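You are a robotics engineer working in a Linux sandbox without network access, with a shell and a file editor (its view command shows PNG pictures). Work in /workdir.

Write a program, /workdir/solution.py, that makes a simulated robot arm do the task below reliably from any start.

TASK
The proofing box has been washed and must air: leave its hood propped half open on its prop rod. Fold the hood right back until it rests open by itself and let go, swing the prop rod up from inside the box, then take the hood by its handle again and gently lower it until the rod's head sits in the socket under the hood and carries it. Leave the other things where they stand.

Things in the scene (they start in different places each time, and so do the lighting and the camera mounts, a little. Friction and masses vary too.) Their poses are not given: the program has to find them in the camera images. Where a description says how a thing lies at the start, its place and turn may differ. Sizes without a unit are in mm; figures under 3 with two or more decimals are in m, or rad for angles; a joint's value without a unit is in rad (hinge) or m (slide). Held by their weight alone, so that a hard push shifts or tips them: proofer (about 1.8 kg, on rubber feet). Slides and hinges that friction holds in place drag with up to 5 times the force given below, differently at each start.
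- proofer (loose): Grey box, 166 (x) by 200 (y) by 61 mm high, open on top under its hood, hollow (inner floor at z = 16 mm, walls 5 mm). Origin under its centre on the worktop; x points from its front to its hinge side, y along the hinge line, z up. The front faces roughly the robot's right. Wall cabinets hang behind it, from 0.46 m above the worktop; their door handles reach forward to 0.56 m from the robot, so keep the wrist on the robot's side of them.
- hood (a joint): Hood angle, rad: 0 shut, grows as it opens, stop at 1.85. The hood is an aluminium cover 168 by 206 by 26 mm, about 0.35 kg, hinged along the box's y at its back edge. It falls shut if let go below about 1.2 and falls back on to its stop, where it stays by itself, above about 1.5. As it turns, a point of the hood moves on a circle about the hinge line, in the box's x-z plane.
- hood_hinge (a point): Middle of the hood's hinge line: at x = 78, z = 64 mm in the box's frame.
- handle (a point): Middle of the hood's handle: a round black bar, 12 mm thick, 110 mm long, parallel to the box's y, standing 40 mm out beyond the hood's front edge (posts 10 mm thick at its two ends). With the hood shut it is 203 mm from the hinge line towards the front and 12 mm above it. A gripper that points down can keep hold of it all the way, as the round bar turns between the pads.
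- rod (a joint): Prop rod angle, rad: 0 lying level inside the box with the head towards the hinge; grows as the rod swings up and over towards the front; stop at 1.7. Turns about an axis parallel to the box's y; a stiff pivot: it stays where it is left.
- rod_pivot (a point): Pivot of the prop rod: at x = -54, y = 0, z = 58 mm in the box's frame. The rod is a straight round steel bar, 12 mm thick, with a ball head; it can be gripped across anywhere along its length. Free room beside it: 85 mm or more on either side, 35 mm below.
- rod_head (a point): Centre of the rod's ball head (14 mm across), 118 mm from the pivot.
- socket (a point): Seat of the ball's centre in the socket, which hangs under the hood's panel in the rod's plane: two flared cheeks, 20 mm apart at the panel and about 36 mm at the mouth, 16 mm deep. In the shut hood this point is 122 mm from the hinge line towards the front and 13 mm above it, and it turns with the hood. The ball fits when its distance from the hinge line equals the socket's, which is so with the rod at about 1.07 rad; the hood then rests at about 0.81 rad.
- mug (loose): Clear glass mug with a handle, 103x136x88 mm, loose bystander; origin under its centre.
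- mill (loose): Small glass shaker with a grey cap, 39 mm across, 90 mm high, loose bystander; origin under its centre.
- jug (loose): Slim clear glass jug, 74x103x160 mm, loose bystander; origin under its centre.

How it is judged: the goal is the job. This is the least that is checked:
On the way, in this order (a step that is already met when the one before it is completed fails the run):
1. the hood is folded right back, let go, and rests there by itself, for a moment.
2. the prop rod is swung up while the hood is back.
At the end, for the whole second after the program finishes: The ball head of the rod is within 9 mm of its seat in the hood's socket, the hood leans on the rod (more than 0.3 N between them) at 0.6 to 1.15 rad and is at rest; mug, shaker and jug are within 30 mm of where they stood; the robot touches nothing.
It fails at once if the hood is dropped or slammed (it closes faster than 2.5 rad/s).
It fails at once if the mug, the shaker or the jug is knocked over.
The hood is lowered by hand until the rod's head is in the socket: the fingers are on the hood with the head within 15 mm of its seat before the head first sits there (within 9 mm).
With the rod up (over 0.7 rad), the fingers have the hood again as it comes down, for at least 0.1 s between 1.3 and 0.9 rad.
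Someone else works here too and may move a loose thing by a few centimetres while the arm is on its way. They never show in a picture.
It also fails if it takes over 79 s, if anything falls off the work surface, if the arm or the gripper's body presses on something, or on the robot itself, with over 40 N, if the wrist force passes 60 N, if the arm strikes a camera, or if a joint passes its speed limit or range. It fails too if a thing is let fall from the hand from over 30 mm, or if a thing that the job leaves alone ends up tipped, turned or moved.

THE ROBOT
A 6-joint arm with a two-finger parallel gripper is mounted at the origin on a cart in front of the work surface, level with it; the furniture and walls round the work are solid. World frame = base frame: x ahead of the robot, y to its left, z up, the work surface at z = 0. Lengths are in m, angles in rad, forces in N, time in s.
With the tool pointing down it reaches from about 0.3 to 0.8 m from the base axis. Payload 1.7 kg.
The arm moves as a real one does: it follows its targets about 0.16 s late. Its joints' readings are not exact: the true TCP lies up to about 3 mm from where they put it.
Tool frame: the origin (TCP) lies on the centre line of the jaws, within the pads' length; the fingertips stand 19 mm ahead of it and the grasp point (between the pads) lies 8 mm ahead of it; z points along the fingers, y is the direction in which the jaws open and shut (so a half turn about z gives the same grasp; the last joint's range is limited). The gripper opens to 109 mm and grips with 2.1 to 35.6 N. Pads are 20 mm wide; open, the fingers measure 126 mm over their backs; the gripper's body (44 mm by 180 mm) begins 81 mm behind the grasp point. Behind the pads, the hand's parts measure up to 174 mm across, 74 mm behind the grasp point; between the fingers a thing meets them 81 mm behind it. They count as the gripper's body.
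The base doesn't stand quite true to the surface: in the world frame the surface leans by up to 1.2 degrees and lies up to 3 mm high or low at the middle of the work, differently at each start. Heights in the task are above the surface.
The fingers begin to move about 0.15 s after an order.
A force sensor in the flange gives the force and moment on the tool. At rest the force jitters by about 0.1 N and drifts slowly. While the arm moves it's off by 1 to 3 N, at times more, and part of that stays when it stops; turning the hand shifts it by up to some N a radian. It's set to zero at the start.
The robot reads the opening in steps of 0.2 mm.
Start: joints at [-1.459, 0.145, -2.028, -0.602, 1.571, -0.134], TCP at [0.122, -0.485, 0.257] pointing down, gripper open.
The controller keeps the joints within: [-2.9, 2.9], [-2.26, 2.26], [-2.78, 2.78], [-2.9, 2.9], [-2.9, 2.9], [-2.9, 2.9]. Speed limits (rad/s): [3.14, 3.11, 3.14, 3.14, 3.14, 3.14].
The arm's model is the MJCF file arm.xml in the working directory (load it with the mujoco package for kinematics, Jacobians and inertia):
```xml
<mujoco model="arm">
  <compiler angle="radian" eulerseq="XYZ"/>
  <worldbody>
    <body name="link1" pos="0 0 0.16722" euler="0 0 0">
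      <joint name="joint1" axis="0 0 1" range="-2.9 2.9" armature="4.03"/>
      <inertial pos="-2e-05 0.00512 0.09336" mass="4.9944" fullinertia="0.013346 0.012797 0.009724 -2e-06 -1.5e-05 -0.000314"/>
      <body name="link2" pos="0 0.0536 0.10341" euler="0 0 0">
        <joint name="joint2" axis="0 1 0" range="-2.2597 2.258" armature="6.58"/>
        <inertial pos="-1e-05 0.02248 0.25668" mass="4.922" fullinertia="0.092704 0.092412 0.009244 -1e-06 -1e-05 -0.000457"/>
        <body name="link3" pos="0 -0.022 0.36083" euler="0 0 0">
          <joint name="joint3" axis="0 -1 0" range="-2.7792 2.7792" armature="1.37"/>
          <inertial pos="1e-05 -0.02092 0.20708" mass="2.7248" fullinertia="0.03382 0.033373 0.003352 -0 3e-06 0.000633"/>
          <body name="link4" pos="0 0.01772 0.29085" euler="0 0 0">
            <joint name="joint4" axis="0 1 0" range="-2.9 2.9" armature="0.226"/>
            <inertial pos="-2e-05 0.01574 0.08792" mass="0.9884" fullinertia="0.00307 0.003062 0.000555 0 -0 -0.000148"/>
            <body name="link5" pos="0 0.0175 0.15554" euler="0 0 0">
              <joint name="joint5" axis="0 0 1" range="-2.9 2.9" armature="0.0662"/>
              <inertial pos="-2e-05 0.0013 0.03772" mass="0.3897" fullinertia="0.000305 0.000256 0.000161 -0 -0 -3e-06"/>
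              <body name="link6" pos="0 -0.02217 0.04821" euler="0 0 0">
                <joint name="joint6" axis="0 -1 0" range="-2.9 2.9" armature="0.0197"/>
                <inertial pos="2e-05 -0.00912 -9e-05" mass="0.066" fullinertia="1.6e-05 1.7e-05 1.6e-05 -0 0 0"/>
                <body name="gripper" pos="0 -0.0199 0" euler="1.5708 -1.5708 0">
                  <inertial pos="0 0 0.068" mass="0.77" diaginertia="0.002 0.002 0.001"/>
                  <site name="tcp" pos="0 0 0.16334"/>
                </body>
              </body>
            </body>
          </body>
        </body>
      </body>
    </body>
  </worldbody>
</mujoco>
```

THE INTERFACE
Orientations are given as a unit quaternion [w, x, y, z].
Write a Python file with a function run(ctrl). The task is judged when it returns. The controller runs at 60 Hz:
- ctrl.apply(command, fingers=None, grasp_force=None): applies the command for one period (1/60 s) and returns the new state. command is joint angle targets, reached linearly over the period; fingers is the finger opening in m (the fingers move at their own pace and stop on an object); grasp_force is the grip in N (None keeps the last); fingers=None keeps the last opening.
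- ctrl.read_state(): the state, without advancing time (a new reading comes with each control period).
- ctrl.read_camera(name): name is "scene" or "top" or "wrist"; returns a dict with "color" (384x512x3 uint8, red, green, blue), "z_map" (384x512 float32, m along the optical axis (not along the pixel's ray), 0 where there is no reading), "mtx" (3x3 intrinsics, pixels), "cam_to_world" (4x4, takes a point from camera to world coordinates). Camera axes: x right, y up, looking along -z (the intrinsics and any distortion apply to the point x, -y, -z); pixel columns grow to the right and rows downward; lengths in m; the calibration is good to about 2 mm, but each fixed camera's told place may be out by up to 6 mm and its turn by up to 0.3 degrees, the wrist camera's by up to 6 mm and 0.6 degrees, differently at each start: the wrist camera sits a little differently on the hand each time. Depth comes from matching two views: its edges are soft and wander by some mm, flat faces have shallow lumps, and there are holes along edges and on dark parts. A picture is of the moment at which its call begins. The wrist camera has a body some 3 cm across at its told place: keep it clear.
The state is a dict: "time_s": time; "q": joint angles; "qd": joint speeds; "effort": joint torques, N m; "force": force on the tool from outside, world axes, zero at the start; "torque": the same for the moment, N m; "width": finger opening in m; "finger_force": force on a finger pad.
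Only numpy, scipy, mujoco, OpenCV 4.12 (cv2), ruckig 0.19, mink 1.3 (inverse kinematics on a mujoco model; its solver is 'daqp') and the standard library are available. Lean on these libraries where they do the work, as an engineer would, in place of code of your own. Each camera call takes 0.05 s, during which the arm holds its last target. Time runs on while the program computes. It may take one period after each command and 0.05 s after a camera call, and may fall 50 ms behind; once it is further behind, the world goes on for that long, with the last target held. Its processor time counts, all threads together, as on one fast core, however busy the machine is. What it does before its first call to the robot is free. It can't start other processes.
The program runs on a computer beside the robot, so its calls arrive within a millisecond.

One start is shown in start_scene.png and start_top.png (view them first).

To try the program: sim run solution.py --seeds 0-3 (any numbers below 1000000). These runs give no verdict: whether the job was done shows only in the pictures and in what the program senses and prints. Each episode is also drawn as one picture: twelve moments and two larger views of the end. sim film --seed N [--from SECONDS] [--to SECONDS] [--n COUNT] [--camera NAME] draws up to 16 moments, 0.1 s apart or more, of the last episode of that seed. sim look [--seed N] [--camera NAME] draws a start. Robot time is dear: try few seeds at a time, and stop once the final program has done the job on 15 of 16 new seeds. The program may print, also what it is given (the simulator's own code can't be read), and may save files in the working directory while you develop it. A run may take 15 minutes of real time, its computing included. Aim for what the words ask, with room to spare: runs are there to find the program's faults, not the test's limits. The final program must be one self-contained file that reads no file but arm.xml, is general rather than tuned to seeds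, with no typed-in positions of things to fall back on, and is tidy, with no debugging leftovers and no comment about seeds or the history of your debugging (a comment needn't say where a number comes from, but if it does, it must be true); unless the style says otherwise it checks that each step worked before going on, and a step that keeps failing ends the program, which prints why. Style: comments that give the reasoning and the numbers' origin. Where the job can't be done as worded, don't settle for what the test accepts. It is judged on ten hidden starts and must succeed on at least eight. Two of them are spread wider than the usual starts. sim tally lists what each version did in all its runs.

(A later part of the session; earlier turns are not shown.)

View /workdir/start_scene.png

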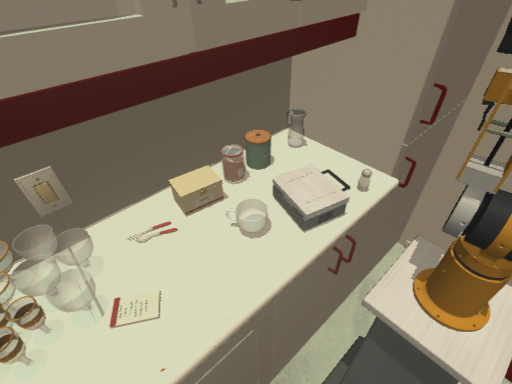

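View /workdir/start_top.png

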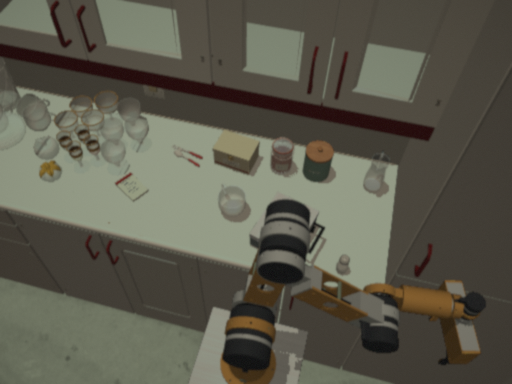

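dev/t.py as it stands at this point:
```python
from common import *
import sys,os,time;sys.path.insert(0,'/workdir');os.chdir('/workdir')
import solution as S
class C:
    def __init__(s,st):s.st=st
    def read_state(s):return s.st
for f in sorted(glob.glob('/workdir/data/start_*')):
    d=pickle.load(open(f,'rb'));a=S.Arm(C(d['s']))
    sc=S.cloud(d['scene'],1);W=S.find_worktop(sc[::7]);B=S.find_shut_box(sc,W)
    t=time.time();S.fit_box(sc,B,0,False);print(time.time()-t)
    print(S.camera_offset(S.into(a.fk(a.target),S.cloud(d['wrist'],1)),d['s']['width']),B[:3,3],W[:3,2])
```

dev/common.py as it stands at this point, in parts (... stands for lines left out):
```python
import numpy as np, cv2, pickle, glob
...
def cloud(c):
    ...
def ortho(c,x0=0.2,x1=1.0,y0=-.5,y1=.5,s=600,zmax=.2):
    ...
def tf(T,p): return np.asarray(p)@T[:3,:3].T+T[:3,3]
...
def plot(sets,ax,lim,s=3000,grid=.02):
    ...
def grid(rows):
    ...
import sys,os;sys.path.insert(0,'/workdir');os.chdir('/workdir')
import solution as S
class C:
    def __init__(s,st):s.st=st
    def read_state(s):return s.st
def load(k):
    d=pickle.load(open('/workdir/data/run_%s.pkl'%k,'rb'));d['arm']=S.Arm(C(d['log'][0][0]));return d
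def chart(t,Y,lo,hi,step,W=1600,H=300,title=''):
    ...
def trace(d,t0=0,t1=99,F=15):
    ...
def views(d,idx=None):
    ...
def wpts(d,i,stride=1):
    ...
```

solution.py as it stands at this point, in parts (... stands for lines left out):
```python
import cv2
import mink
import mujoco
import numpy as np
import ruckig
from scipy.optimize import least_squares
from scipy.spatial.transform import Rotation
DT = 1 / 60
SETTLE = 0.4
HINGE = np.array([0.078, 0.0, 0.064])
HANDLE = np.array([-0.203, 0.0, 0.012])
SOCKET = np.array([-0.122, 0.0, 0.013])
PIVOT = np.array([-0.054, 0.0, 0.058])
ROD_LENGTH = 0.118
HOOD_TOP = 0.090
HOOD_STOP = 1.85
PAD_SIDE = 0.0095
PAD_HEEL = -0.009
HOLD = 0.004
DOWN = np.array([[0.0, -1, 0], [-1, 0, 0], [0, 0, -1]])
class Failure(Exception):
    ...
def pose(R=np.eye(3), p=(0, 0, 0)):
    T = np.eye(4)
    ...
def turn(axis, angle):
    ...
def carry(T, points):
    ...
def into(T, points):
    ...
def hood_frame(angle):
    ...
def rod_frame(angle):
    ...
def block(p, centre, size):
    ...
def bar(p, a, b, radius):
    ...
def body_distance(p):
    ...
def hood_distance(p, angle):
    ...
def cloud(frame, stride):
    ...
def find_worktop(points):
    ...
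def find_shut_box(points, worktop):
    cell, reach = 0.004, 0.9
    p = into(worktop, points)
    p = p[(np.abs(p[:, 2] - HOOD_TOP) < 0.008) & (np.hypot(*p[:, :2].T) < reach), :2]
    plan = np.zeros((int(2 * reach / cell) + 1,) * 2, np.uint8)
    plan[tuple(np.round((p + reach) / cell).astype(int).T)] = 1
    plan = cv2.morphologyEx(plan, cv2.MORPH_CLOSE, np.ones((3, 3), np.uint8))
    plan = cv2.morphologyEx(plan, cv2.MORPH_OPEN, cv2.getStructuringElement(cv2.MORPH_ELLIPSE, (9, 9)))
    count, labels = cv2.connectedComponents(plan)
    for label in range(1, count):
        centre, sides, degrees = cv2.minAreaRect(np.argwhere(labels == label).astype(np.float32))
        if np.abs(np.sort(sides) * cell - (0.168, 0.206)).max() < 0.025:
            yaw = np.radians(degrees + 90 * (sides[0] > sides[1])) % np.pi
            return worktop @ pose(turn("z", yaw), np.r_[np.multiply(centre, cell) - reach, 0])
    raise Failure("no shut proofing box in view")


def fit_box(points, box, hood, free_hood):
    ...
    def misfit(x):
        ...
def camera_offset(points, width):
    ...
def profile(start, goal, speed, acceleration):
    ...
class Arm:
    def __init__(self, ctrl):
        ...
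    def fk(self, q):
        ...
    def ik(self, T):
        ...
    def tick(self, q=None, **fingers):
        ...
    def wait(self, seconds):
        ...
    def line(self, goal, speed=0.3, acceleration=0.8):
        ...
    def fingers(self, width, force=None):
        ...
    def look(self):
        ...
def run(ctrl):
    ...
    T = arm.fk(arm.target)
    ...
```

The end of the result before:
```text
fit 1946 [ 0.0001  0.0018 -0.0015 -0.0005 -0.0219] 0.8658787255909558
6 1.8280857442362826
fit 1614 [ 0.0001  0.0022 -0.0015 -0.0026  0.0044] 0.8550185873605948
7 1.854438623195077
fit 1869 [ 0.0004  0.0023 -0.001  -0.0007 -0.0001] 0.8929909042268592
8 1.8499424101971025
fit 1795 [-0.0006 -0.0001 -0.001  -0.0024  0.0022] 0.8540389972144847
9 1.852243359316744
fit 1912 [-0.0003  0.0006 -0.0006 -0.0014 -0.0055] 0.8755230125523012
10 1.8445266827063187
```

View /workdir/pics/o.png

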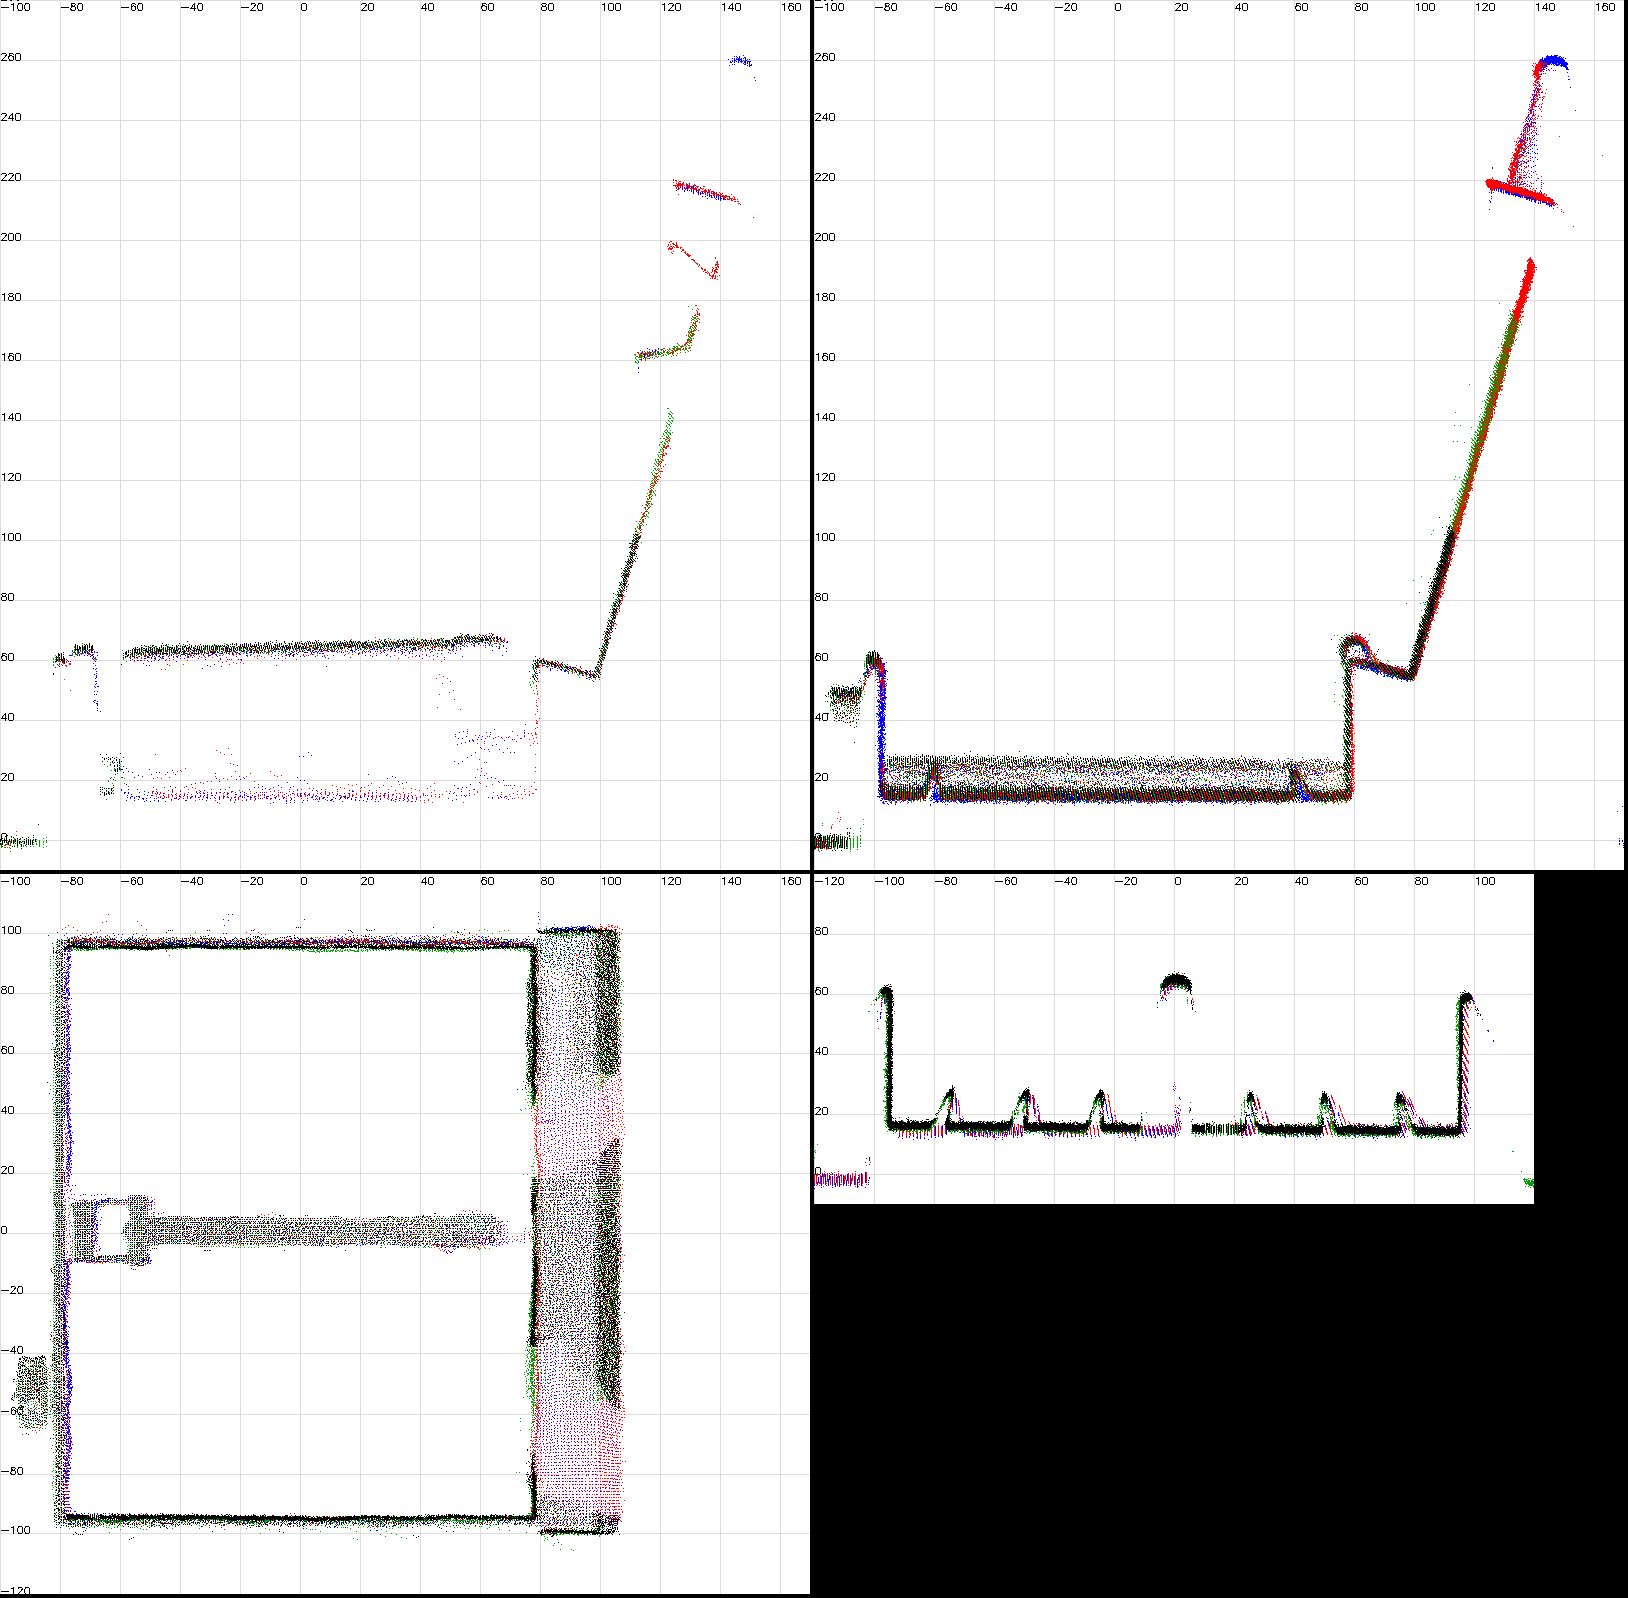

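```bash
cd /workdir; cat > solution.py <<'E'
"""Prop the proofing box's hood half open on its rod.

The fixed camera finds the shut box. From then on a model of box, hood and rod
is fitted to the wrist camera's depth before every grasp and after every step.
Hood and rod are moved along their circles with the hand yielding to side
forces, because the box stands loose. Units are m, rad, N and s.
"""
import functools

import cv2
import mink
import mujoco
import numpy as np
import ruckig
from scipy.optimize import brentq, least_squares
from scipy.spatial.transform import Rotation

DT = 1 / 60
SETTLE = 0.35  # about twice the arm's 0.16 s lag
TRIES = 3

# The proofer, from the task's description.
HINGE = np.array([0.078, 0.0, 0.064])  # box frame
PIVOT = np.array([-0.054, 0.0, 0.058])  # box frame
HANDLE = np.array([-0.203, 0.0, 0.012])  # hood frame: origin on the hinge
SOCKET = np.array([-0.122, 0.0, 0.013])  # hood frame
HEAD = np.array([0.118, 0.0, 0.0])  # rod frame: origin on the pivot
HOOD_TOP = 0.090  # the hinge's height plus the hood's 26 mm
HOOD_STOP = 1.85
BAR = 0.012  # thickness of both handle and rod
CABINETS = 0.56  # world x that the raised wrist must stay behind

# The hand, in the tool frame. The pad's figures were measured in wrist depth pictures.
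PAD_SIDE = 0.0095  # x of the pad's side that faces the camera
PAD_HEEL = -0.009  # z of the step at the back of the pad; its tip is at 0.019
CAMERA = np.array([0.083, 0.020, -0.143])  # as told by cam_to_world
OPENING = 0.036  # 12 mm each side of a bar, and a finger still fits between handle and hood
HOVER = 0.040  # leaves the fingertips some 15 mm clear of the bar

# Hand pointing down, in the box frame. For the handle the jaws close along x,
# with the camera away from the robot; for the rod they close along y, with the
# camera at the box's front, away from the open hood.
ACROSS_HANDLE = np.array([[0.0, -1, 0], [-1, 0, 0], [0, 0, -1]])
ACROSS_ROD = np.array([[-1.0, 0, 0], [0, 1, 0], [0, 0, -1]])


class Failure(Exception):
    """A step could not be done; the message says why."""


# ---------------------------------------------------------------- geometry

def pose(R=np.eye(3), p=(0, 0, 0)):
    T = np.eye(4)
    T[:3, :3], T[:3, 3] = R, p
    return T


def turn(axis, angle):
    return Rotation.from_euler(axis, angle).as_matrix()


def carry(T, points):
    """Points given in frame T, expressed in T's parent."""
    return points @ T[:3, :3].T + T[:3, 3]


def into(T, points):
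    """Points given in T's parent, expressed in frame T."""
    return (points - T[:3, 3]) @ T[:3, :3]


def apart(A, B):
    return np.linalg.norm(A[:3, 3] - B[:3, 3])


def backed(tool, distance):
    """The tool pose drawn back along the fingers."""
    return tool @ pose(p=(0, 0, -distance))


def hood_frame(angle):
    return pose(turn("y", angle), HINGE)


def rod_frame(angle):
    return pose(turn("y", -angle), PIVOT)


def seat_gap(hood, rod):
    return np.linalg.norm(carry(hood_frame(hood), SOCKET) - carry(rod_frame(rod), HEAD))


def hood_angle_at(point, mark):
    """The hood angle at which the hood's point `mark` lies in line with `point` and the hinge."""
    x, _, z = point - HINGE
    return np.arctan2(z, -x) - np.arctan2(mark[2], -mark[0])


# The ball fits when it is as far from the hinge as the socket is: rod 1.07, hood 0.81.
ROD_UP = brentq(lambda a: np.linalg.norm(carry(rod_frame(a), HEAD) - HINGE) - np.linalg.norm(SOCKET), 0.5, 1.5)
HOOD_PROPPED = hood_angle_at(carry(rod_frame(ROD_UP), HEAD), SOCKET)


# ------------------------------------- the proofer's shape, as signed distances

def block(p, centre, size):
    d = np.abs(p - centre) - np.divide(size, 2)
    return np.linalg.norm(np.maximum(d, 0), axis=-1) + np.minimum(d.max(axis=-1), 0)


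def capsule(p, a, b, radius):
    p, ab = p - a, np.subtract(b, a)
    along = np.clip(p @ ab / (ab @ ab), 0, 1)
    return np.linalg.norm(p - along[..., None] * ab, axis=-1) - radius


def shell_distance(p, hood):
    """From points in the box frame to the box, the hood and its handle."""
    box = np.maximum(block(p, (0, 0, 0.033), (0.166, 0.200, 0.056)),
                     -block(p, (0, 0, 0.066), (0.156, 0.190, 0.100)))
    p = into(hood_frame(hood), p)
    p[..., 1] = np.abs(p[..., 1])
    # The cover's 3 mm wall is an estimate that agrees with depth pictures of its inside.
    cover = np.maximum(block(p, (-0.079, 0, 0.013), (0.168, 0.206, 0.026)),
                       -block(p, (-0.079, 0, 0.0), (0.162, 0.200, 0.046)))
    end = HANDLE + (0, 0.055, 0)
    return np.minimum.reduce([box, cover, capsule(p, HANDLE, end, BAR / 2),
                              capsule(p, end, end + (0.040, 0, 0), 0.005)])


def rod_distance(p, rod):
    return capsule(into(rod_frame(rod), p), np.zeros(3), HEAD, BAR / 2)


GRID_CORNER, GRID_CELL, GRID_SHAPE = np.array([-0.16, -0.13, 0.0]), 0.004, (88, 66, 74)


@functools.cache
def distance_grid(hood):
    """shell_distance tabulated round the proofer, for the wide search."""
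    cells = np.moveaxis(np.indices(GRID_SHAPE), 0, -1)
    return np.abs(shell_distance(GRID_CORNER + cells * GRID_CELL, hood))


# -------------------------------------------------------------- perception

def cloud(frame, stride):
    """World points of a depth picture, less the false ones smeared across depth edges."""
    z, K = frame["z_map"], frame["mtx"]
    around = np.ones((3, 3), np.uint8)
    spread = cv2.dilate(z, around) - cv2.erode(np.where(z > 0, z, z.max()), around)
    v, u = np.multiply(np.nonzero(((z > 0) & (spread < 0.04 * z))[::stride, ::stride]), stride)
    rays = np.c_[(u - K[0, 2]) / K[0, 0], (K[1, 2] - v) / K[1, 1], -np.ones(len(u))]
    return carry(frame["cam_to_world"], rays * z[v, u, None])


def thinned(points, cell, most):
    """At most `most` points, spread evenly so that near surfaces don't outvote far ones."""
    _, first = np.unique(np.round(points / cell).astype(int) @ (1, 1000, 1000000), return_index=True)
    return points[np.random.default_rng(0).permutation(first)[:most]]


def find_worktop(points):
    """The frame of the worktop, which leans a little and lies close to z = 0."""
    p = points[(points[:, 0] > 0.25) & (np.hypot(*points[:, :2].T) < 0.9)]
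    A, plane = np.c_[p[:, :2], np.ones(len(p))], np.zeros(3)
    for tolerance in (0.03, 0.012, 0.006, 0.004):
        on = np.abs(p[:, 2] - A @ plane) < tolerance
        plane = np.linalg.lstsq(A[on], p[on, 2], rcond=None)[0]
    lean = Rotation.align_vectors([[-plane[0], -plane[1], 1]], [[0, 0, 1]])[0]
    return pose(lean.as_matrix(), (0, 0, plane[2]))


def find_shut_box(points):
    """The box's rough pose, or None: a level patch with the shut hood's height and size."""
    cell, reach = 0.004, 0.9
    worktop = find_worktop(points[::7])
    p = into(worktop, points)
    p = p[(np.abs(p[:, 2] - HOOD_TOP) < 0.008) & (np.hypot(*p[:, :2].T) < reach), :2]
    plan = np.zeros((round(2 * reach / cell) + 1,) * 2, np.uint8)
    plan[tuple(np.round((p + reach) / cell).astype(int).T)] = 1
    plan = cv2.morphologyEx(plan, cv2.MORPH_CLOSE, np.ones((3, 3), np.uint8))
    # Opening strips off what is thin: the handle and the mug's rim are about as high.
    plan = cv2.morphologyEx(plan, cv2.MORPH_OPEN, cv2.getStructuringElement(cv2.MORPH_ELLIPSE, (9, 9)))
    count, labels = cv2.connectedComponents(plan)
    for label in range(1, count):
        centre, sides, degrees = cv2.minAreaRect(np.argwhere(labels == label).astype(np.float32))
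        if np.abs(np.sort(sides) * cell - (0.168, 0.206)).max() < 0.025:
            # x runs along the short side; the front faces the robot's right, so x points left.
            yaw = np.radians(degrees + 90 * (sides[0] > sides[1])) % np.pi
            return worktop @ pose(turn("z", yaw), np.r_[np.multiply(centre, cell) - reach, 0])
    return None


def camera_correction(points, width):
    """The tool-frame transform that puts the pads, as the wrist camera sees them, where they are.

    It removes the camera's mounting error (up to 6 mm) close to the fingers,
    where it matters. One corner of each pad is found from three of its faces.
    """
    corners = []
    for side in (1, -1):
        p = points * (1, side, 1)
        x, y, z = p[(np.abs(p - (0, width / 2, 0)) < (0.02, 0.016, 0.025)).all(axis=1)].T
        if len(x) < 200:
            raise Failure("the wrist camera does not show the pads")
        level = (z > -0.003) & (z < 0.010)  # on the pad, whatever the error
        edge = np.percentile(x[level], 90)
        inner = (x < edge - 0.003) & (x > edge - 0.014)
        face = np.median(y[level & inner])
        flank = np.median(x[level & (y > face + 0.0015) & (y < face + 0.006)])
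        heel = np.median(z[inner & (y > face + 0.0008) & (y < face + 0.002) & (z < 0)])
        corners.append((flank, side * face, heel))
    if not np.isfinite(corners).all():
        raise Failure("the pads' corners cannot be made out")
    R = Rotation.align_vectors([[0, 1, 0]], [np.subtract(*corners)])[0].as_matrix()
    return pose(R, (PAD_SIDE, 0, PAD_HEEL) - R @ np.mean(corners, axis=0))


class Proofer:
    """What is known of the proofer: the box's pose and the two joint angles."""

    def __init__(self, box):
        self.box, self.hood, self.rod = box, 0.0, 0.0

    def at(self, R, p):
        """A pose in the box frame, as a world pose."""
        return self.box @ pose(R, p)

    def search(self, points, hood):
        """The best box pose within 60 mm and 0.3 rad of the last: someone may have moved it."""
        p = into(self.box, points)
        p = thinned(p[(np.abs(p[:, :2]) < (0.22, 0.18)).all(axis=1) & (p[:, 2] > 0.025)], 0.006, 700)
        steps = np.linspace(-0.06, 0.06, 17)
        shifts = np.array([(x, y, 0) for x in steps for y in steps])
        best = (np.inf, np.eye(4))
        for yaw in np.linspace(-0.3, 0.3, 9):
            R = turn("z", yaw)
            cells = np.round(((p @ R)[None] - shifts[:, None] - GRID_CORNER) / GRID_CELL).astype(int)
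            distance = distance_grid(hood).ravel()[np.ravel_multi_index(cells.T, GRID_SHAPE, mode="clip")]
            cost = np.minimum(distance, 0.010).sum(axis=0)
            if cost.min() < best[0]:
                best = (cost.min(), pose(R, R @ shifts[cost.argmin()]))
        return self.box @ best[1]

    def fit(self, points, hood):
        """Fit box and hood to a view, the hood expected near `hood`. False if they don't match."""
        box = self.search(points, hood)
        p = into(box, points)
        p = thinned(p[(np.abs(p[:, :2]) < (0.19, 0.13)).all(axis=1) & (p[:, 2] > 0.01)], 0.003, 10000)
        p = p[np.abs(shell_distance(p, hood)) < 0.015][:2000]
        if len(p) < 500:
            return False

        def unpack(x):
            # A shut hood stays at 0: its angle could not be told from the box's pitch.
            return pose(Rotation.from_rotvec(x[3:6]).as_matrix(), x[:3]), hood + x[6] * (hood > 0)

        def misfit(x):
            shift, angle = unpack(x)
            return shell_distance(into(shift, p), angle)

        x = np.zeros(7)
        for scale in (0.004, 0.001):  # first to pull in, then to ignore the rod, the rack and the knobs
            x = least_squares(misfit, x, loss="cauchy", f_scale=scale, x_scale=[1] * 3 + [10] * 4,
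                              max_nfev=8, ftol=1e-3).x
        share = np.mean(np.abs(misfit(x)) < 0.002)
        print("fit", len(p), share, x)  #DBG
        if share < 0.6:
            return False
        shift, self.hood = unpack(x)
        self.box = box @ shift
        return True

    def fit_rod(self, points):
        """Measure the rod's angle in a view that the box was fitted to. False if it is not seen."""
        p = into(self.box, points)
        radius = np.linalg.norm(p - PIVOT, axis=1)
        p = p[(np.abs(p[:, 1]) < 0.007) & (radius > 0.035) & (radius < 0.110)]
        angles = np.arange(-0.1, 1.75, 0.02)
        votes = [np.sum(np.abs(rod_distance(p, a)) < 0.003) for a in angles]
        if max(votes) < 30:
            return False
        # Begin a little low, so that the rod's upper side, which the camera sees, meets the points.
        guess = angles[np.argmax(votes)] - 0.02
        p = p[rod_distance(p, guess) < 0.008]
        self.rod = least_squares(lambda a: rod_distance(p, a[0]), [guess], loss="cauchy", f_scale=0.001).x[0]
        print("rod", len(p), self.rod)  #DBG
        return True


# ------------------------------------------------------------------ motion

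def profile(start, goal, speed, acceleration):
    """Jerk-limited set points from rest to rest, one per control period."""
    start, goal = np.atleast_1d(start), np.atleast_1d(goal)
    n = len(start)
    job = ruckig.InputParameter(n)
    job.current_position, job.target_position = list(start), list(goal)
    job.max_velocity, job.max_acceleration, job.max_jerk = [speed] * n, [acceleration] * n, [8 * acceleration] * n
    trajectory = ruckig.Trajectory(n)
    ruckig.Ruckig(n).calculate(job, trajectory)
    for t in np.arange(DT, trajectory.duration + DT, DT):
        yield np.array(trajectory.at_time(min(t, trajectory.duration))[0])


class Arm:
    def __init__(self, ctrl):
        model = mujoco.MjModel.from_xml_path("arm.xml")
        self.config = mink.Configuration(model)
        self.task = mink.FrameTask("tcp", "site", position_cost=1.0, orientation_cost=0.3, lm_damping=1e-3)
        self.limits = [mink.ConfigurationLimit(model)]
        self.ctrl = ctrl
        self.state = ctrl.read_state()
        self.target = np.array(self.state["q"])
        self.smooth_force, self.force_zero = np.zeros(3), np.zeros(3)
        self.camera_fix = camera_correction(into(self.tool, cloud(ctrl.read_camera("wrist"), 1)), self.state["width"])

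    def fk(self, q):
        self.config.update(q)
        return self.config.get_transform_frame_to_world("tcp", "site").as_matrix()

    def ik(self, T):
        self.config.update(self.target)
        self.task.set_target(mink.SE3.from_matrix(T))
        for _ in range(50):
            if np.abs(self.task.compute_error(self.config)).max() < 2e-5:
                return self.config.q.copy()
            step = mink.solve_ik(self.config, [self.task], 1.0, "daqp", 1e-6, limits=self.limits)
            self.config.integrate_inplace(step, 1.0)
        raise Failure("a pose is out of the arm's reach")

    @property
    def tool(self):
        return self.fk(self.state["q"])

    @property
    def force(self):
        return self.smooth_force - self.force_zero

    @property
    def holds_bar(self):
        return abs(self.state["width"] - BAR) < 0.003

    def tare(self):
        """The sensor's zero shifts as the hand turns, so it is taken anew before each contact."""
        self.force_zero = self.smooth_force.copy()

    def tick(self, q=None, **fingers):
        if q is not None:
            self.target = q
        self.state = self.ctrl.apply(self.target, **fingers)
        self.smooth_force += 0.35 * (self.state["force"] - self.smooth_force)

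    def wait(self, seconds):
        for _ in range(round(seconds / DT)):
            self.tick()

    def line(self, goal, speed=0.3, force_limit=np.inf):
        """Move straight to a pose. False if the force passed the limit on the way."""
        start = self.fk(self.target)
        shift = goal[:3, 3] - start[:3, 3]
        twist = Rotation.from_matrix(goal[:3, :3] @ start[:3, :3].T).as_rotvec()
        length = max(np.linalg.norm(shift), 0.2 * np.linalg.norm(twist), 1e-6)  # a radian counts as 0.2 m
        for (s,) in profile(0.0, length, speed, 0.8):
            R = Rotation.from_rotvec(twist * s / length).as_matrix() @ start[:3, :3]
            self.tick(self.ik(pose(R, start[:3, 3] + shift * s / length)))
            if np.linalg.norm(self.force) > force_limit:
                self.tick(np.array(self.state["q"]))
                return False
        return True

    def fingers(self, width, force=None):
        """Open or close, and wait until the fingers stand still."""
        self.tick(fingers=width, grasp_force=force)
        self.wait(0.25)
        for _ in range(20):
            before = self.state["width"]
            self.wait(0.1)
            if abs(self.state["width"] - before) < 0.0005:
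                return

    def look(self):
        """World points from the wrist camera, with the arm at rest and the hand itself left out."""
        self.wait(SETTLE)
        tool = self.tool
        p = carry(self.camera_fix, into(tool, cloud(self.ctrl.read_camera("wrist"), 2)))
        outward = np.abs(p[:, 1]) - self.state["width"] / 2
        finger = (np.abs(p[:, 0]) < 0.016) & (p[:, 2] < 0.024) & (outward > -0.002) & (outward < 0.018)
        return carry(tool, p[~finger & (p[:, 2] > -0.04)])


class Crank:
    """Moves a gripped bar along its circle; `path` gives the tool pose for a joint angle.

    Arm and hinge are both stiff, so a millimetre's mismatch makes several
    newtons, enough to rock the box. The hand therefore drifts with any force
    across the path.
    """
    YIELD = 0.0005  # m/s per N; low, because the arm answers 0.16 s late
    DEAD_BAND = 1.0  # the sensor is off by about this much while moving
    MOST_DRIFT = 0.015
    MOST_FORCE = 25.0

    def __init__(self, arm, path, angle):
        self.arm, self.path, self.angle = arm, path, angle
        self.drift = np.zeros(3)

    def tangent(self):
        ahead = self.path(self.angle + 0.001)[:3, 3] - self.path(self.angle)[:3, 3]
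        return ahead / np.linalg.norm(ahead)

    def step(self, angle):
        self.angle = angle
        force, tangent = self.arm.force, self.tangent()
        across = force - tangent * (force @ tangent)
        size = np.linalg.norm(across)
        if size > self.DEAD_BAND:
            self.drift += self.YIELD * DT * across * (1 - self.DEAD_BAND / size)
        if not self.arm.holds_bar:
            raise Failure("the bar slipped out of the fingers")
        if np.linalg.norm(force) > self.MOST_FORCE or np.linalg.norm(self.drift) > self.MOST_DRIFT:
            raise Failure("the bar does not follow its circle")
        self.arm.tick(self.arm.ik(pose(p=self.drift) @ self.path(angle)))

    def swing(self, goal, speed):
        for (angle,) in profile(self.angle, goal, speed, 0.8):
            self.step(angle)
        for _ in range(round(SETTLE / DT)):
            self.step(goal)


# ----------------------------------------------------------------- the job

class Job:
    def __init__(self, ctrl):
        self.arm = Arm(ctrl)
        for _ in range(TRIES):
            box = find_shut_box(cloud(ctrl.read_camera("scene"), 1))
            if box is not None:
                self.proofer = Proofer(box)
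                return
        raise Failure("no shut proofing box in view")

    def observe(self, hood, with_rod=False):
        for _ in range(TRIES):
            points = self.arm.look()
            if self.proofer.fit(points, hood) and (not with_rod or self.proofer.fit_rod(points)):
                self.arm.ctrl.box = self.proofer.box  #DBG
                print("t %.1f" % self.arm.state["time_s"], self.proofer.box[:3, 3], "yaw %.3f hood %.3f" % (np.arctan2(*self.proofer.box[1::-1, 0]) - np.pi / 2, self.proofer.hood))  #DBG
                return
        raise Failure("the proofer is not seen as expected, with its hood at %.2f rad" % hood)

    def handle_grip(self):
        """The hand's orientation for the handle: down, or leaning as far as the cabinets demand.

        Leaning about the jaws' axis keeps the pads flat on the bar. The camera
        is the part that reaches furthest towards the cabinets.
        """
        for lean in np.arange(0, 0.61, 0.02):
            R = turn("x", -lean) @ ACROSS_HANDLE
            tools = [self.proofer.at(R, carry(hood_frame(a), HANDLE)) for a in (HOOD_PROPPED, HOOD_STOP)]
            if max(carry(tool, CAMERA)[0] for tool in tools) < CABINETS:
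                break
        return R

    def on_handle(self, hood, R, depth):
        """The tool pose with the handle `depth` ahead of the TCP."""
        return backed(self.proofer.at(R, carry(hood_frame(hood), HANDLE)), depth)

    def on_rod(self, rod, tilt):
        """The tool pose with the rod mid-pad, the hand tilted towards the box's front.

        85 mm from the pivot gives good leverage yet keeps the pads off the ball.
        """
        return backed(self.proofer.at(turn("y", -tilt) @ ACROSS_ROD, carry(rod_frame(rod), np.array([0.085, 0, 0]))), 0.005)

    def grasp(self, name, where, observe, grip):
        """Close on a bar at the tool pose `where()`, which `observe()` brings up to date."""
        arm = self.arm
        for _ in range(TRIES + 1):
            aim = where()
            arm.line(backed(aim, HOVER))
            observe()
            if apart(aim, where()) > 0.008:  # it has been moved: line up afresh
                continue
            aim = where()
            arm.tare()
            if arm.line(aim, 0.06, force_limit=7.0):
                observe()
                if apart(aim, where()) < 0.006:
                    arm.line(where(), 0.06)
                    arm.tare()
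                    arm.fingers(0.0, grip)
                    if arm.holds_bar:
                        return
                    arm.fingers(OPENING)
            print("missed the %s; trying again" % name)
            arm.line(backed(arm.tool, HOVER), 0.1)
        raise Failure("could not take hold of the " + name)

    def let_go(self):
        self.arm.fingers(OPENING)
        if self.arm.state["width"] < OPENING - 0.005:
            raise Failure("the fingers did not open")
        self.arm.line(backed(self.arm.tool, HOVER), 0.15)

    def approach(self):
        """Come to a view of the whole box from above."""
        arm = self.arm
        # A tall cabinet's corner stands some 0.5 m from the base axis, between
        # start and box. Drawn in to 0.34 m, the camera passes it at 0.44 m.
        tucked = arm.tool
        tucked[:2, 3] *= 0.34 / np.linalg.norm(tucked[:2, 3])
        arm.line(tucked)
        view = self.proofer.at(ACROSS_HANDLE, (-0.05, 0.02, 0.22))
        q = arm.target.copy()
        q[0] += np.arctan2(*view[1::-1, 3]) - np.arctan2(*tucked[1::-1, 3])
        arm.tick(fingers=OPENING)
        for point in profile(arm.target, q, 1.2, 2.0):
            arm.tick(point)
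        arm.line(view)
        self.observe(0.0)

    def open_hood(self):
        R = self.handle_grip()

        # As the bar turns it rolls some 8 mm towards the fingertips, so it is taken deep.
        def path(angle):
            return self.on_handle(angle, R, 0.0)

        self.grasp("handle", lambda: path(0.0), lambda: self.observe(0.0), grip=8.0)
        # Stop just short: about 5 N at the handle against the stop would tip the box.
        crank = Crank(self.arm, path, 0.0)
        crank.swing(HOOD_STOP - 0.02, 0.35)
        print("drift", crank.drift @ self.proofer.box[:3, :3])  #DBG
        self.let_go()
        self.observe(HOOD_STOP)
        if self.proofer.hood < HOOD_STOP - 0.1:
            raise Failure("the hood does not rest right back")

    def beside_handle(self):
        """A pose above the box, level with the hover over the open handle and clear of the hood."""
        return self.proofer.at(np.eye(3), (-0.08, 0, 0)) @ np.linalg.inv(self.proofer.box) @ self.on_handle(HOOD_STOP, self.handle_grip(), HOVER + 0.005)

    def raise_rod(self):
        """Swing the rod up, the hand turning with it, until the camera finds it at ROD_UP.

        It takes two bites: in a single one the hand would end up nearly level,
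        with its camera down among the things in front of the box.
        """
        arm, proofer = self.arm, self.proofer
        tilt = 0.1  # keeps the wrist away from the open hood
        above = proofer.at(ACROSS_ROD, (0, 0, 0.21))

        def observe():
            self.observe(HOOD_STOP, with_rod=True)

        arm.line(self.beside_handle())
        arm.line(above)
        observe()
        for _ in range(2 + TRIES):
            self.grasp("rod", lambda: self.on_rod(proofer.rod, tilt), observe, grip=30.0)
            start = proofer.rod
            crank = Crank(arm, lambda angle: self.on_rod(angle, tilt + angle - start), start)
            crank.swing(min(ROD_UP, start + 0.6), 0.5)
            print("drift", crank.drift @ self.proofer.box[:3, :3])  #DBG
            self.let_go()
            observe()
            # 0.02 rad is 2 mm at the ball, which has 3 mm of play either way in the socket.
            if abs(proofer.rod - ROD_UP) < 0.02:
                arm.line(proofer.at(ACROSS_ROD, (-0.02, 0, 0.22)))
                return
        raise Failure("the rod stands at %.2f rad, not %.2f" % (proofer.rod, ROD_UP))

    def lower_hood(self):
        arm, proofer = self.arm, self.proofer
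        R = self.handle_grip()

        def path(angle):
            return self.on_handle(angle, R, 0.005)

        arm.line(self.beside_handle())
        self.grasp("handle", lambda: path(proofer.hood), lambda: self.observe(HOOD_STOP), grip=8.0)
        crank = Crank(arm, path, proofer.hood)
        crank.swing(HOOD_PROPPED + 0.06, 0.35)
        print("drift", crank.drift @ self.proofer.box[:3, :3], arm.state["time_s"])  #DBG
        pushes = []
        while crank.angle > HOOD_PROPPED - 0.05:
            crank.step(crank.angle - 0.02 * DT)
            pushes.append(arm.force @ crank.tangent())
            if len(pushes) > 40 and pushes[-1] - np.median(pushes[20:]) > 3.0:
                break
        print("contact", crank.angle, arm.state["time_s"], np.round(pushes[::6], 1))  #DBG
        arm.tick(np.array(arm.state["q"]))
        self.let_go()
        self.observe(HOOD_PROPPED)
        print("gap", seat_gap(proofer.hood, proofer.rod))  #DBG
        proofer.fit_rod(arm.look())  #DBG


def run(ctrl):
    np.set_printoptions(precision=4, suppress=True, linewidth=200)  #DBG
    for hood in (0.0, HOOD_STOP, HOOD_PROPPED):
        distance_grid(hood)  # computing is free before the first call to the robot
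    try:
        job = Job(ctrl)
        job.approach()
        job.open_hood()
        job.raise_rod()
        job.lower_hood()
    except Failure as why:
        print("Stopped:", why)
    else:
        print("Done: the hood rests on the rod at %.2f rad." % job.proofer.hood)
E
cd dev; python - <<'E'
import re
s=open('common.py').read()
s=s[:s.index('def wpts')].replace("class C:\n    def __init__(s,st):s.st=st","class C:\n    def __init__(s,st,f):s.st=st;s.f=f\n    def read_camera(s,n):return s.f\n    def apply(s,*a,**k):return s.st").replace("S.Arm(C(d['log'][0][0]))","S.Arm(C(*[f for f in d['frames'] if f[0]=='wrist'][0][1:]))")
s+='''
def wpts(d,i):
    a=d['arm'];n,st,c=d['frames'][i];a.ctrl=C(st,c);a.state=st;return a.look()
'''
open('common.py','w').write(s)
E
cat > t.py <<'E'
from common import *
import time,io,contextlib
from scipy.spatial.transform import Rotation as Ro
print(S.ROD_UP,S.HOOD_PROPPED)
for f in sorted(glob.glob('/workdir/data/start_*')):
    d=pickle.load(open(f,'rb'));a=S.Arm(C(d['s'],d['wrist']));print(a.camera_fix[:3,3],np.degrees(Ro.from_matrix(a.camera_fix[:3,:3]).as_rotvec()))
d=load(37352);rng=np.random.default_rng(0)
for i in (2,3,4,7,8,9,10):
    p=wpts(d,i);h=0. if i<6 else 1.85
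    P=S.Proofer(d['box']);P.fit(p,h);t=time.time();P.fit(p,h);
    if h:P.fit_rod(p)
    t=time.time()-t;B=P.box;D=inv(d['box'])@B;print(i,'t',t,D[:3,3],np.degrees(Ro.from_matrix(D[:3,:3]).as_rotvec()),P.hood)
    e=[]
    for k in range(12):
        P=S.Proofer(B@S.pose(S.turn('z',rng.uniform(-.25,.25)),np.r_[rng.uniform(-.045,.045,2),0]))
        with contextlib.redirect_stdout(io.StringIO()): ok=P.fit(p,h)
        e.append(S.apart(P.box,B)*1000 if ok else -1)
    print(np.round(e,1))
E
python t.py
```

```text
1.0650367514288162 0.8086716146235968
[ 0.0043 -0.0027  0.0034] [-0.5383  0.      0.1659]
[ 0.0006 -0.001   0.0038] [-0.336   0.      0.1029]
[ 0.0052 -0.0019  0.0009] [ 0.1725  0.     -0.2203]
[0.0034 0.0031 0.0025] [-0.3101  0.      0.1783]
fit 2000 0.9885 [ 0.0004 -0.0004 -0.     -0.0016 -0.0152 -0.0047  0.    ]
fit 2000 0.9945 [-0.0005 -0.0006 -0.     -0.0003  0.0063 -0.0057  0.    ]
2 t 0.31140589714050293 [-0.0001 -0.001  -0.0001] [-0.1044 -0.5084 -0.5956] 0.0
[0.9 2.  0.3 2.  1.7 0.5 0.6 2.7 0.8 0.3 1.4 1.2]
fit 2000 0.9875 [-0.0012 -0.     -0.0016  0.0022  0.0086 -0.0026  0.    ]
fit 2000 0.979 [ 0.      0.0001  0.0002 -0.0015  0.0001 -0.0007  0.    ]
3 t 0.5015859603881836 [-0.0012  0.0001 -0.0014] [ 0.0384  0.4984 -0.1901] 0.0
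[4.2 0.2 0.2 3.5 0.1 0.4 0.5 0.3 4.3 0.1 4.5 0.1]
fit 2000 0.9795 [-0.001  -0.0003 -0.0018  0.0015  0.0118 -0.0019  0.    ]
fit 2000 0.977 [ 0.0001 -0.      0.0004 -0.0054 -0.0012  0.0005  0.    ]
4 t 0.33907198905944824 [-0.0009 -0.0003 -0.0014] [-0.2218  0.6077 -0.0778] 0.0
[1.3 0.3 6.  5.9 0.4 6.  4.7 0.3 6.  0.3 0.2 4.2]
fit 2000 0.832 [-0.003   0.0025 -0.      0.0001  0.0097 -0.0049  0.0051]
fit 2000 0.8365 [ 0.      0.0001 -0.      0.0004 -0.001  -0.0003  0.0073]
rod 89 3.469446951953614e-17
7 t 0.3761332035064697 [-0.003   0.0025 -0.    ] [ 0.0265  0.5008 -0.2973] 1.857293949350057
[4.9 0.1 0.1 0.1 5.  0.1 5.  0.1 5.  5.  4.9 0.1]
fit 2000 0.831 [-0.001   0.0022 -0.0005  0.0006 -0.0089 -0.0021  0.021 ]
fit 2000 0.832 [ 0.0002  0.     -0.0001  0.0002  0.0021  0.0008 -0.0102]
rod 124 3.469446951953614e-17
8 t 0.48452234268188477 [-0.0008  0.0022 -0.0006] [ 0.0461 -0.391  -0.0759] 1.8397996317030891
[4.7 1.6 4.8 4.3 4.6 4.6 1.7 0.4 1.8 4.6 1.7 0.2]
fit 2000 0.85 [-0.0009  0.0021 -0.0012  0.0013  0.0068 -0.0032 -0.01  ]
fit 2000 0.8645 [ 0.      0.      0.0002 -0.0008 -0.0006 -0.0002 -0.0095]
rod 154 3.469446951953614e-17
9 t 0.48828864097595215 [-0.0009  0.0021 -0.001 ] [ 0.0336  0.3527 -0.1965] 1.8405195975018946
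[0.2 3.9 0.1 3.9 0.3 0.3 0.3 0.2 0.2 0.1 2.2 0.3]
fit 2000 0.853 [-0.0007  0.0015 -0.0008 -0.0005  0.0086 -0.0032 -0.0264]
fit 2000 0.868 [ 0.0001  0.      0.0002  0.0002 -0.0012 -0.0006 -0.0198]
rod 368 3.469446951953614e-17
10 t 0.49314236640930176 [-0.0006  0.0016 -0.0006] [-0.0162  0.4243 -0.2173] 1.8301510256843052
[0.2 0.1 0.3 0.1 0.1 0.  0.1 0.1 4.2 0.1 0.1 4.2]
```

```bash
cd /workdir; python - <<'E'
s=open('solution.py').read()
s=s.replace('''x_scale=[1] * 3 + [10] * 4,
                              max_nfev=8, ftol=1e-3).x''','''x_scale=[0.002] * 3 + [0.02] * 4,
                              max_nfev=20, ftol=1e-4).x''')
s=s.replace('''        self.rod = least_squares(lambda a: rod_distance(p, a[0]), [guess], loss="cauchy", f_scale=0.001).x[0]
''','''        self.rod = guess + least_squares(lambda x: rod_distance(p, guess + x[0]), [0.0],
                                         loss="soft_l1", f_scale=0.001, x_scale=0.02).x[0]
''')
open('solution.py','w').write(s)
E
cd dev; OMP_NUM_THREADS=1 python t.py
```

```text
1.0650367514288162 0.8086716146235968
[ 0.0043 -0.0027  0.0034] [-0.5383  0.      0.1659]
[ 0.0006 -0.001   0.0038] [-0.336   0.      0.1029]
[ 0.0052 -0.0019  0.0009] [ 0.1725  0.     -0.2203]
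[0.0034 0.0031 0.0025] [-0.3101  0.      0.1783]
fit 2000 0.9885 [ 0.0002  0.0004 -0.0001  0.0012 -0.0157  0.0016  0.    ]
fit 2000 0.9975 [-0.0006 -0.0005  0.0002 -0.0018  0.0064 -0.0056  0.    ]
2 t 0.793978214263916 [-0.0004 -0.0001  0.0001] [-0.0321 -0.5304 -0.2266] 0.0
[2.1 1.1 3.  1.1 2.2 1.6 3.3 1.5 2.  1.3 1.1 2.2]
fit 2000 0.9875 [-0.0012 -0.0001 -0.0016  0.0021  0.0086 -0.0027  0.    ]
fit 2000 0.976 [-0.      0.0001  0.0002 -0.0016  0.0003 -0.0003  0.    ]
3 t 0.6559791564941406 [-0.0012  0.0001 -0.0014] [ 0.0311  0.5125 -0.1738] 0.0
[4.4 0.2 0.2 0.2 0.2 0.1 0.  0.4 3.5 0.3 0.2 0.1]
fit 2000 0.979 [-0.001  -0.0003 -0.0018  0.0015  0.0118 -0.0019  0.    ]
fit 2000 0.975 [ 0.0001 -0.0001  0.0004 -0.0061 -0.0008  0.0003  0.    ]
4 t 0.35595178604125977 [-0.0009 -0.0005 -0.0015] [-0.2628  0.633  -0.0926] 0.0
[0.6 0.5 6.  5.9 0.6 6.  4.7 0.5 6.  0.5 0.6 4.8]
fit 2000 0.832 [-0.003   0.0025 -0.      0.0001  0.0097 -0.0048  0.005 ]
fit 2000 0.8445 [-0.0001  0.     -0.      0.0002  0.0002  0.0008  0.006 ]
rod 89 0.027092522328283786
7 t 0.4329032897949219 [-0.0031  0.0025 -0.0001] [ 0.0167  0.563  -0.2293] 1.8560468254129667
[4.9 0.1 0.1 0.1 5.  0.2 0.2 4.9 5.  5.  4.9 0.1]
fit 2000 0.8325 [-0.001   0.0022 -0.0005  0.0005 -0.0086 -0.002   0.0207]
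fit 2000 0.8625 [-0.0015  0.0001 -0.0007  0.0005  0.0192  0.     -0.0277]
rod 121 0.0304294371952159
8 t 1.0469391345977783 [-0.0025  0.0023 -0.0012] [ 0.0611  0.6055 -0.1146] 1.8222976120025014
[5.1 0.1 3.  4.2 3.1 2.8 2.7 0.1 0.2 4.7 0.5 0.2]
fit 2000 0.849 [-0.0009  0.0021 -0.0011  0.0014  0.0066 -0.0032 -0.0085]
fit 2000 0.856 [ 0.0002 -0.0001  0.0002 -0.0018 -0.0001 -0.0001 -0.0114]
rod 154 0.030522593471382187
9 t 0.49370908737182617 [-0.0007  0.002  -0.001 ] [-0.0232  0.3686 -0.1855] 1.8385796993997086
[0.1 4.2 0.2 4.2 0.1 0.1 0.2 0.1 4.2 0.1 0.1 0.1]
fit 2000 0.853 [-0.0008  0.0015 -0.0008 -0.0004  0.0087 -0.0031 -0.0275]
fit 2000 0.8695 [ 0.      0.      0.0002  0.     -0.0017 -0.0004 -0.0152]
rod 368 0.02954898884510595
10 t 0.4472024440765381 [-0.0007  0.0015 -0.0006] [-0.0211  0.4026 -0.2023] 1.834758217232069
[0.1 0.1 4.3 0.  0.1 0.1 0.1 0.1 4.2 0.1 0.1 4.1]
```

```bash
cd /workdir; python - <<'E'
s=open('solution.py').read()
a=s.index("# ------------------------------------- the proofer's shape");b=s.index("# -------------------------------------------------------------- perception")
s=s[:a]+'''# ---------------------- the proofer's surface, as rows of point and normal

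SPACING = 0.002


def span(low, high):
    return np.linspace(low, high, round((high - low) / SPACING) + 1)


def slab(low, high):
    faces = []
    for axis in range(3):
        for level, sign in ((low[axis], -1), (high[axis], 1)):
            ticks = [[level] if k == axis else span(low[k], high[k]) for k in range(3)]
            points = np.stack(np.meshgrid(*ticks), axis=-1).reshape(-1, 3)
            faces.append(np.c_[points, np.tile(sign * np.eye(3)[axis], (len(points), 1))])
    return np.vstack(faces)


def tray(low, high, wall, bottom):
    """Four walls and a bottom, which spans the heights in `bottom`."""
    (x0, y0, z0), (x1, y1, z1) = low, high
    return np.vstack([slab(low, (x0 + wall, y1, z1)), slab((x1 - wall, y0, z0), high),
                      slab(low, (x1, y0 + wall, z1)), slab((x0, y1 - wall, z0), high),
                      slab((x0, y0, bottom[0]), (x1, y1, bottom[1]))])


def level_bar(start, direction, length, radius):
    around = np.linspace(0, 2 * np.pi, 20, endpoint=False)[:, None]
    normals = np.cos(around) * (0, 0, 1) + np.sin(around) * np.cross(direction, (0, 0, 1))
    return np.vstack([np.c_[start + s * np.array(direction) + radius * normals, normals] for s in span(0, length)])


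BOX_SURFACE = tray((-0.083, -0.100, 0.005), (0.083, 0.100, 0.061), 0.005, (0.005, 0.016))
# The hood's 3 mm sheet was measured in depth pictures of its inside.
HOOD_SURFACE = np.vstack([tray((-0.163, -0.103, 0.0), (0.005, 0.103, 0.026), 0.003, (0.023, 0.026)),
                          level_bar(HANDLE - (0, 0.055, 0), (0, 1, 0), 0.110, BAR / 2),
                          level_bar(HANDLE - (0, 0.055, 0), (1, 0, 0), 0.040, 0.005),
                          level_bar(HANDLE + (0, 0.055, 0), (1, 0, 0), 0.040, 0.005)])


def surface(hood):
    """Points and normals in the box frame, and which of them are the hood's."""
    T = hood_frame(hood)
    points = np.vstack([BOX_SURFACE[:, :3], carry(T, HOOD_SURFACE[:, :3])])
    normals = np.vstack([BOX_SURFACE[:, 3:], HOOD_SURFACE[:, 3:] @ T[:3, :3].T])
    return points, normals, np.arange(len(points)) >= len(BOX_SURFACE)


GRID_CORNER, GRID_CELL, GRID_SHAPE = np.array([-0.16, -0.13, 0.0]), 0.004, (88, 66, 74)


@functools.cache
def distance_grid(hood):
    """The distance to the surface, cut off at 10 mm, in cells round the proofer."""
    cells = np.indices(GRID_SHAPE).reshape(3, -1).T
    distance, _ = KDTree(surface(hood)[0]).query(GRID_CORNER + cells * GRID_CELL, distance_upper_bound=0.010)
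    return np.minimum(distance, 0.010)


def rod_distance(points, rod):
    """Signed distance to the rod's shaft, for points in the box frame that lie beside it."""
    _, y, z = into(rod_frame(rod), points).T
    return np.hypot(y, z) - BAR / 2


'''+s[b:]
a=s.index("            distance = distance_grid(hood).ravel()");b=s.index("            if cost.min() < best")
s=s[:a]+'''            cost = distance_grid(hood)[np.ravel_multi_index(cells.T, GRID_SHAPE, mode="clip")].sum(axis=0)
'''+s[b:]
a=s.index("    def fit(self");b=s.index("    def fit_rod")
s=s[:a]+'''    def fit(self, points, eye, hood):
        """Fit box and hood to a view from `eye`, the hood expected near `hood`. False if they don't match.

        Point-to-plane ICP. Only faces turned to the camera take part, or the fit
        could settle on the wrong side of a thin wall.
        """
        box = self.search(points, hood)
        p = into(box, points)
        points = thinned(points[(np.abs(p[:, :2]) < (0.19, 0.12)).all(axis=1) & (p[:, 2] > 0.01)], 0.003, 2500)
        if len(points) < 500:
            return False
        model, normals, on_hood = surface(hood)
        facing = np.sum((into(box, eye) - model) * normals, axis=1) > 0
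        model, normals, on_hood = model[facing], normals[facing], on_hood[facing]
        tree = KDTree(model, balanced_tree=False)
        # A shut hood stays at 0: its angle could not be told from the box's pitch.
        on_hood &= hood > 0
        # The scale narrows: first to pull in, then to ignore the rod, the rack and the knobs.
        for scale in np.geomspace(0.005, 0.001, 10):
            p = into(box, points)
            distance, match = tree.query(p, distance_upper_bound=0.015)
            p, match = p[distance < np.inf], match[distance < np.inf]
            # Over a face the miss is along the normal; past its edge, sideways too.
            n, miss = normals[match], p - model[match]
            sideways = miss - n * np.sum(miss * n, axis=1, keepdims=True)
            past_edge = np.linalg.norm(sideways, axis=1) > SPACING
            n[past_edge] = miss[past_edge] / np.linalg.norm(miss[past_edge], axis=1, keepdims=True)
            error = np.sum(miss * n, axis=1) - past_edge * SPACING / 2
            J = np.c_[n, np.cross(p, n), np.cross(p - HINGE, n)[:, 1] * on_hood[match]]
            weighted = J.T / (1 + (error / scale) ** 2) ** 2
            x = np.linalg.solve(weighted @ J + np.diag([1.0] * 3 + [0.01] * 4), weighted @ error)
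            box = box @ pose(Rotation.from_rotvec(x[3:6]).as_matrix(), x[:3])
            if abs(x[6]) > 0.001:
                hood += x[6]
                hinged = pose(p=HINGE) @ pose(turn("y", x[6])) @ pose(p=-HINGE)
                model[on_hood], normals[on_hood] = carry(hinged, model[on_hood]), normals[on_hood] @ hinged[:3, :3].T
                tree = KDTree(model, balanced_tree=False)
        print("fit", len(points), np.sum(np.abs(error) < 0.002) / len(points))  #DBG
        if np.sum(np.abs(error) < 0.002) < 0.55 * len(points):
            return False
        self.box, self.hood = box, hood
        return True

'''+s[b:]
s=s.replace("from scipy.spatial.transform","from scipy.spatial import KDTree\nfrom scipy.spatial.transform")
s=s.replace("if self.proofer.fit(points, hood) and","eye = carry(self.arm.tool, CAMERA)\n            if self.proofer.fit(points, eye, hood) and")
s=s.replace('''        votes = [np.sum(np.abs(rod_distance(p, a)) < 0.003) for a in angles]''','''        votes = [np.sum(np.abs(rod_distance(p, a)) < 0.003) for a in angles]''')
s=s.replace("(radius > 0.035) & (radius < 0.110)]","(radius > 0.035) & (radius < 0.110) & (p[:, 2] > 0.045)]")
open('solution.py','w').write(s)
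E
cd dev; sed -i 's/P.fit(p,h)/P.fit(p,eye,h)/g; s/p=wpts(d,i);/p=wpts(d,i);eye=S.carry(d["arm"].tool,S.CAMERA);/' t.py;  python t.py
```

```text
1.0650367514288162 0.8086716146235968
[ 0.0043 -0.0027  0.0034] [-0.5383  0.      0.1659]
[ 0.0006 -0.001   0.0038] [-0.336   0.      0.1029]
[ 0.0052 -0.0019  0.0009] [ 0.1725  0.     -0.2203]
[0.0034 0.0031 0.0025] [-0.3101  0.      0.1783]
fit 2500 0.9616
fit 2500 0.9556
2 t 0.34508728981018066 [-0.0024 -0.001  -0.0017] [-0.0138  0.6407 -0.5318] 0.0
[0.  0.3 0.4 0.5 0.3 0.  2.1 0.4 0.4 0.  0.7 2.5]
fit 2500 0.9736
fit 2500 0.9736
3 t 0.3476893901824951 [-0.0013 -0.0005 -0.0016] [-0.0729  0.6464 -0.177 ] 0.0
[0.1 0.1 0.  0.1 0.1 0.  0.1 0.1 0.1 0.1 0.1 0.1]
fit 2500 0.9784
fit 2500 0.9784
4 t 0.3087613582611084 [-0.001  -0.0006 -0.0017] [-0.2052  0.7036 -0.0726] 0.0
[0. 0. 0. 0. 0. 0. 0. 0. 0. 0. 0. 0.]
fit 2500 0.804
fit 2500 0.8032
rod 89 0.027574205799830453
7 t 0.43593859672546387 [-0.003   0.0024 -0.0002] [ 0.0198  0.4439 -0.2295] 1.856153246884183
[0.1 0.1 0.1 0.  0.  0.  0.  0.  0.  0.1 0.1 0.1]
fit 2500 0.8492
fit 2500 0.85
rod 121 0.030008568921071913
8 t 0.41330933570861816 [-0.0025  0.0023 -0.0013] [ 0.0788  0.4625 -0.1442] 1.8512401221712982
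[0. 0. 0. 0. 0. 0. 0. 0. 0. 0. 0. 0.]
fit 2500 0.8384
fit 2500 0.8384
rod 154 0.03297497873567816
9 t 0.3614671230316162 [-0.0007  0.002  -0.0012] [ 0.0111  0.2501 -0.1859] 1.8454279797548583
[0. 0. 0. 0. 0. 0. 0. 0. 0. 0. 0. 0.]
fit 2500 0.8208
fit 2500 0.8208
rod 368 0.032315565491724554
10 t 0.43399500846862793 [-0.0005  0.0016 -0.0008] [ 0.0457  0.3411 -0.1608] 1.835724044595643
[0. 0. 0. 0. 0. 0. 0. 0. 0. 0. 0. 0.]
```

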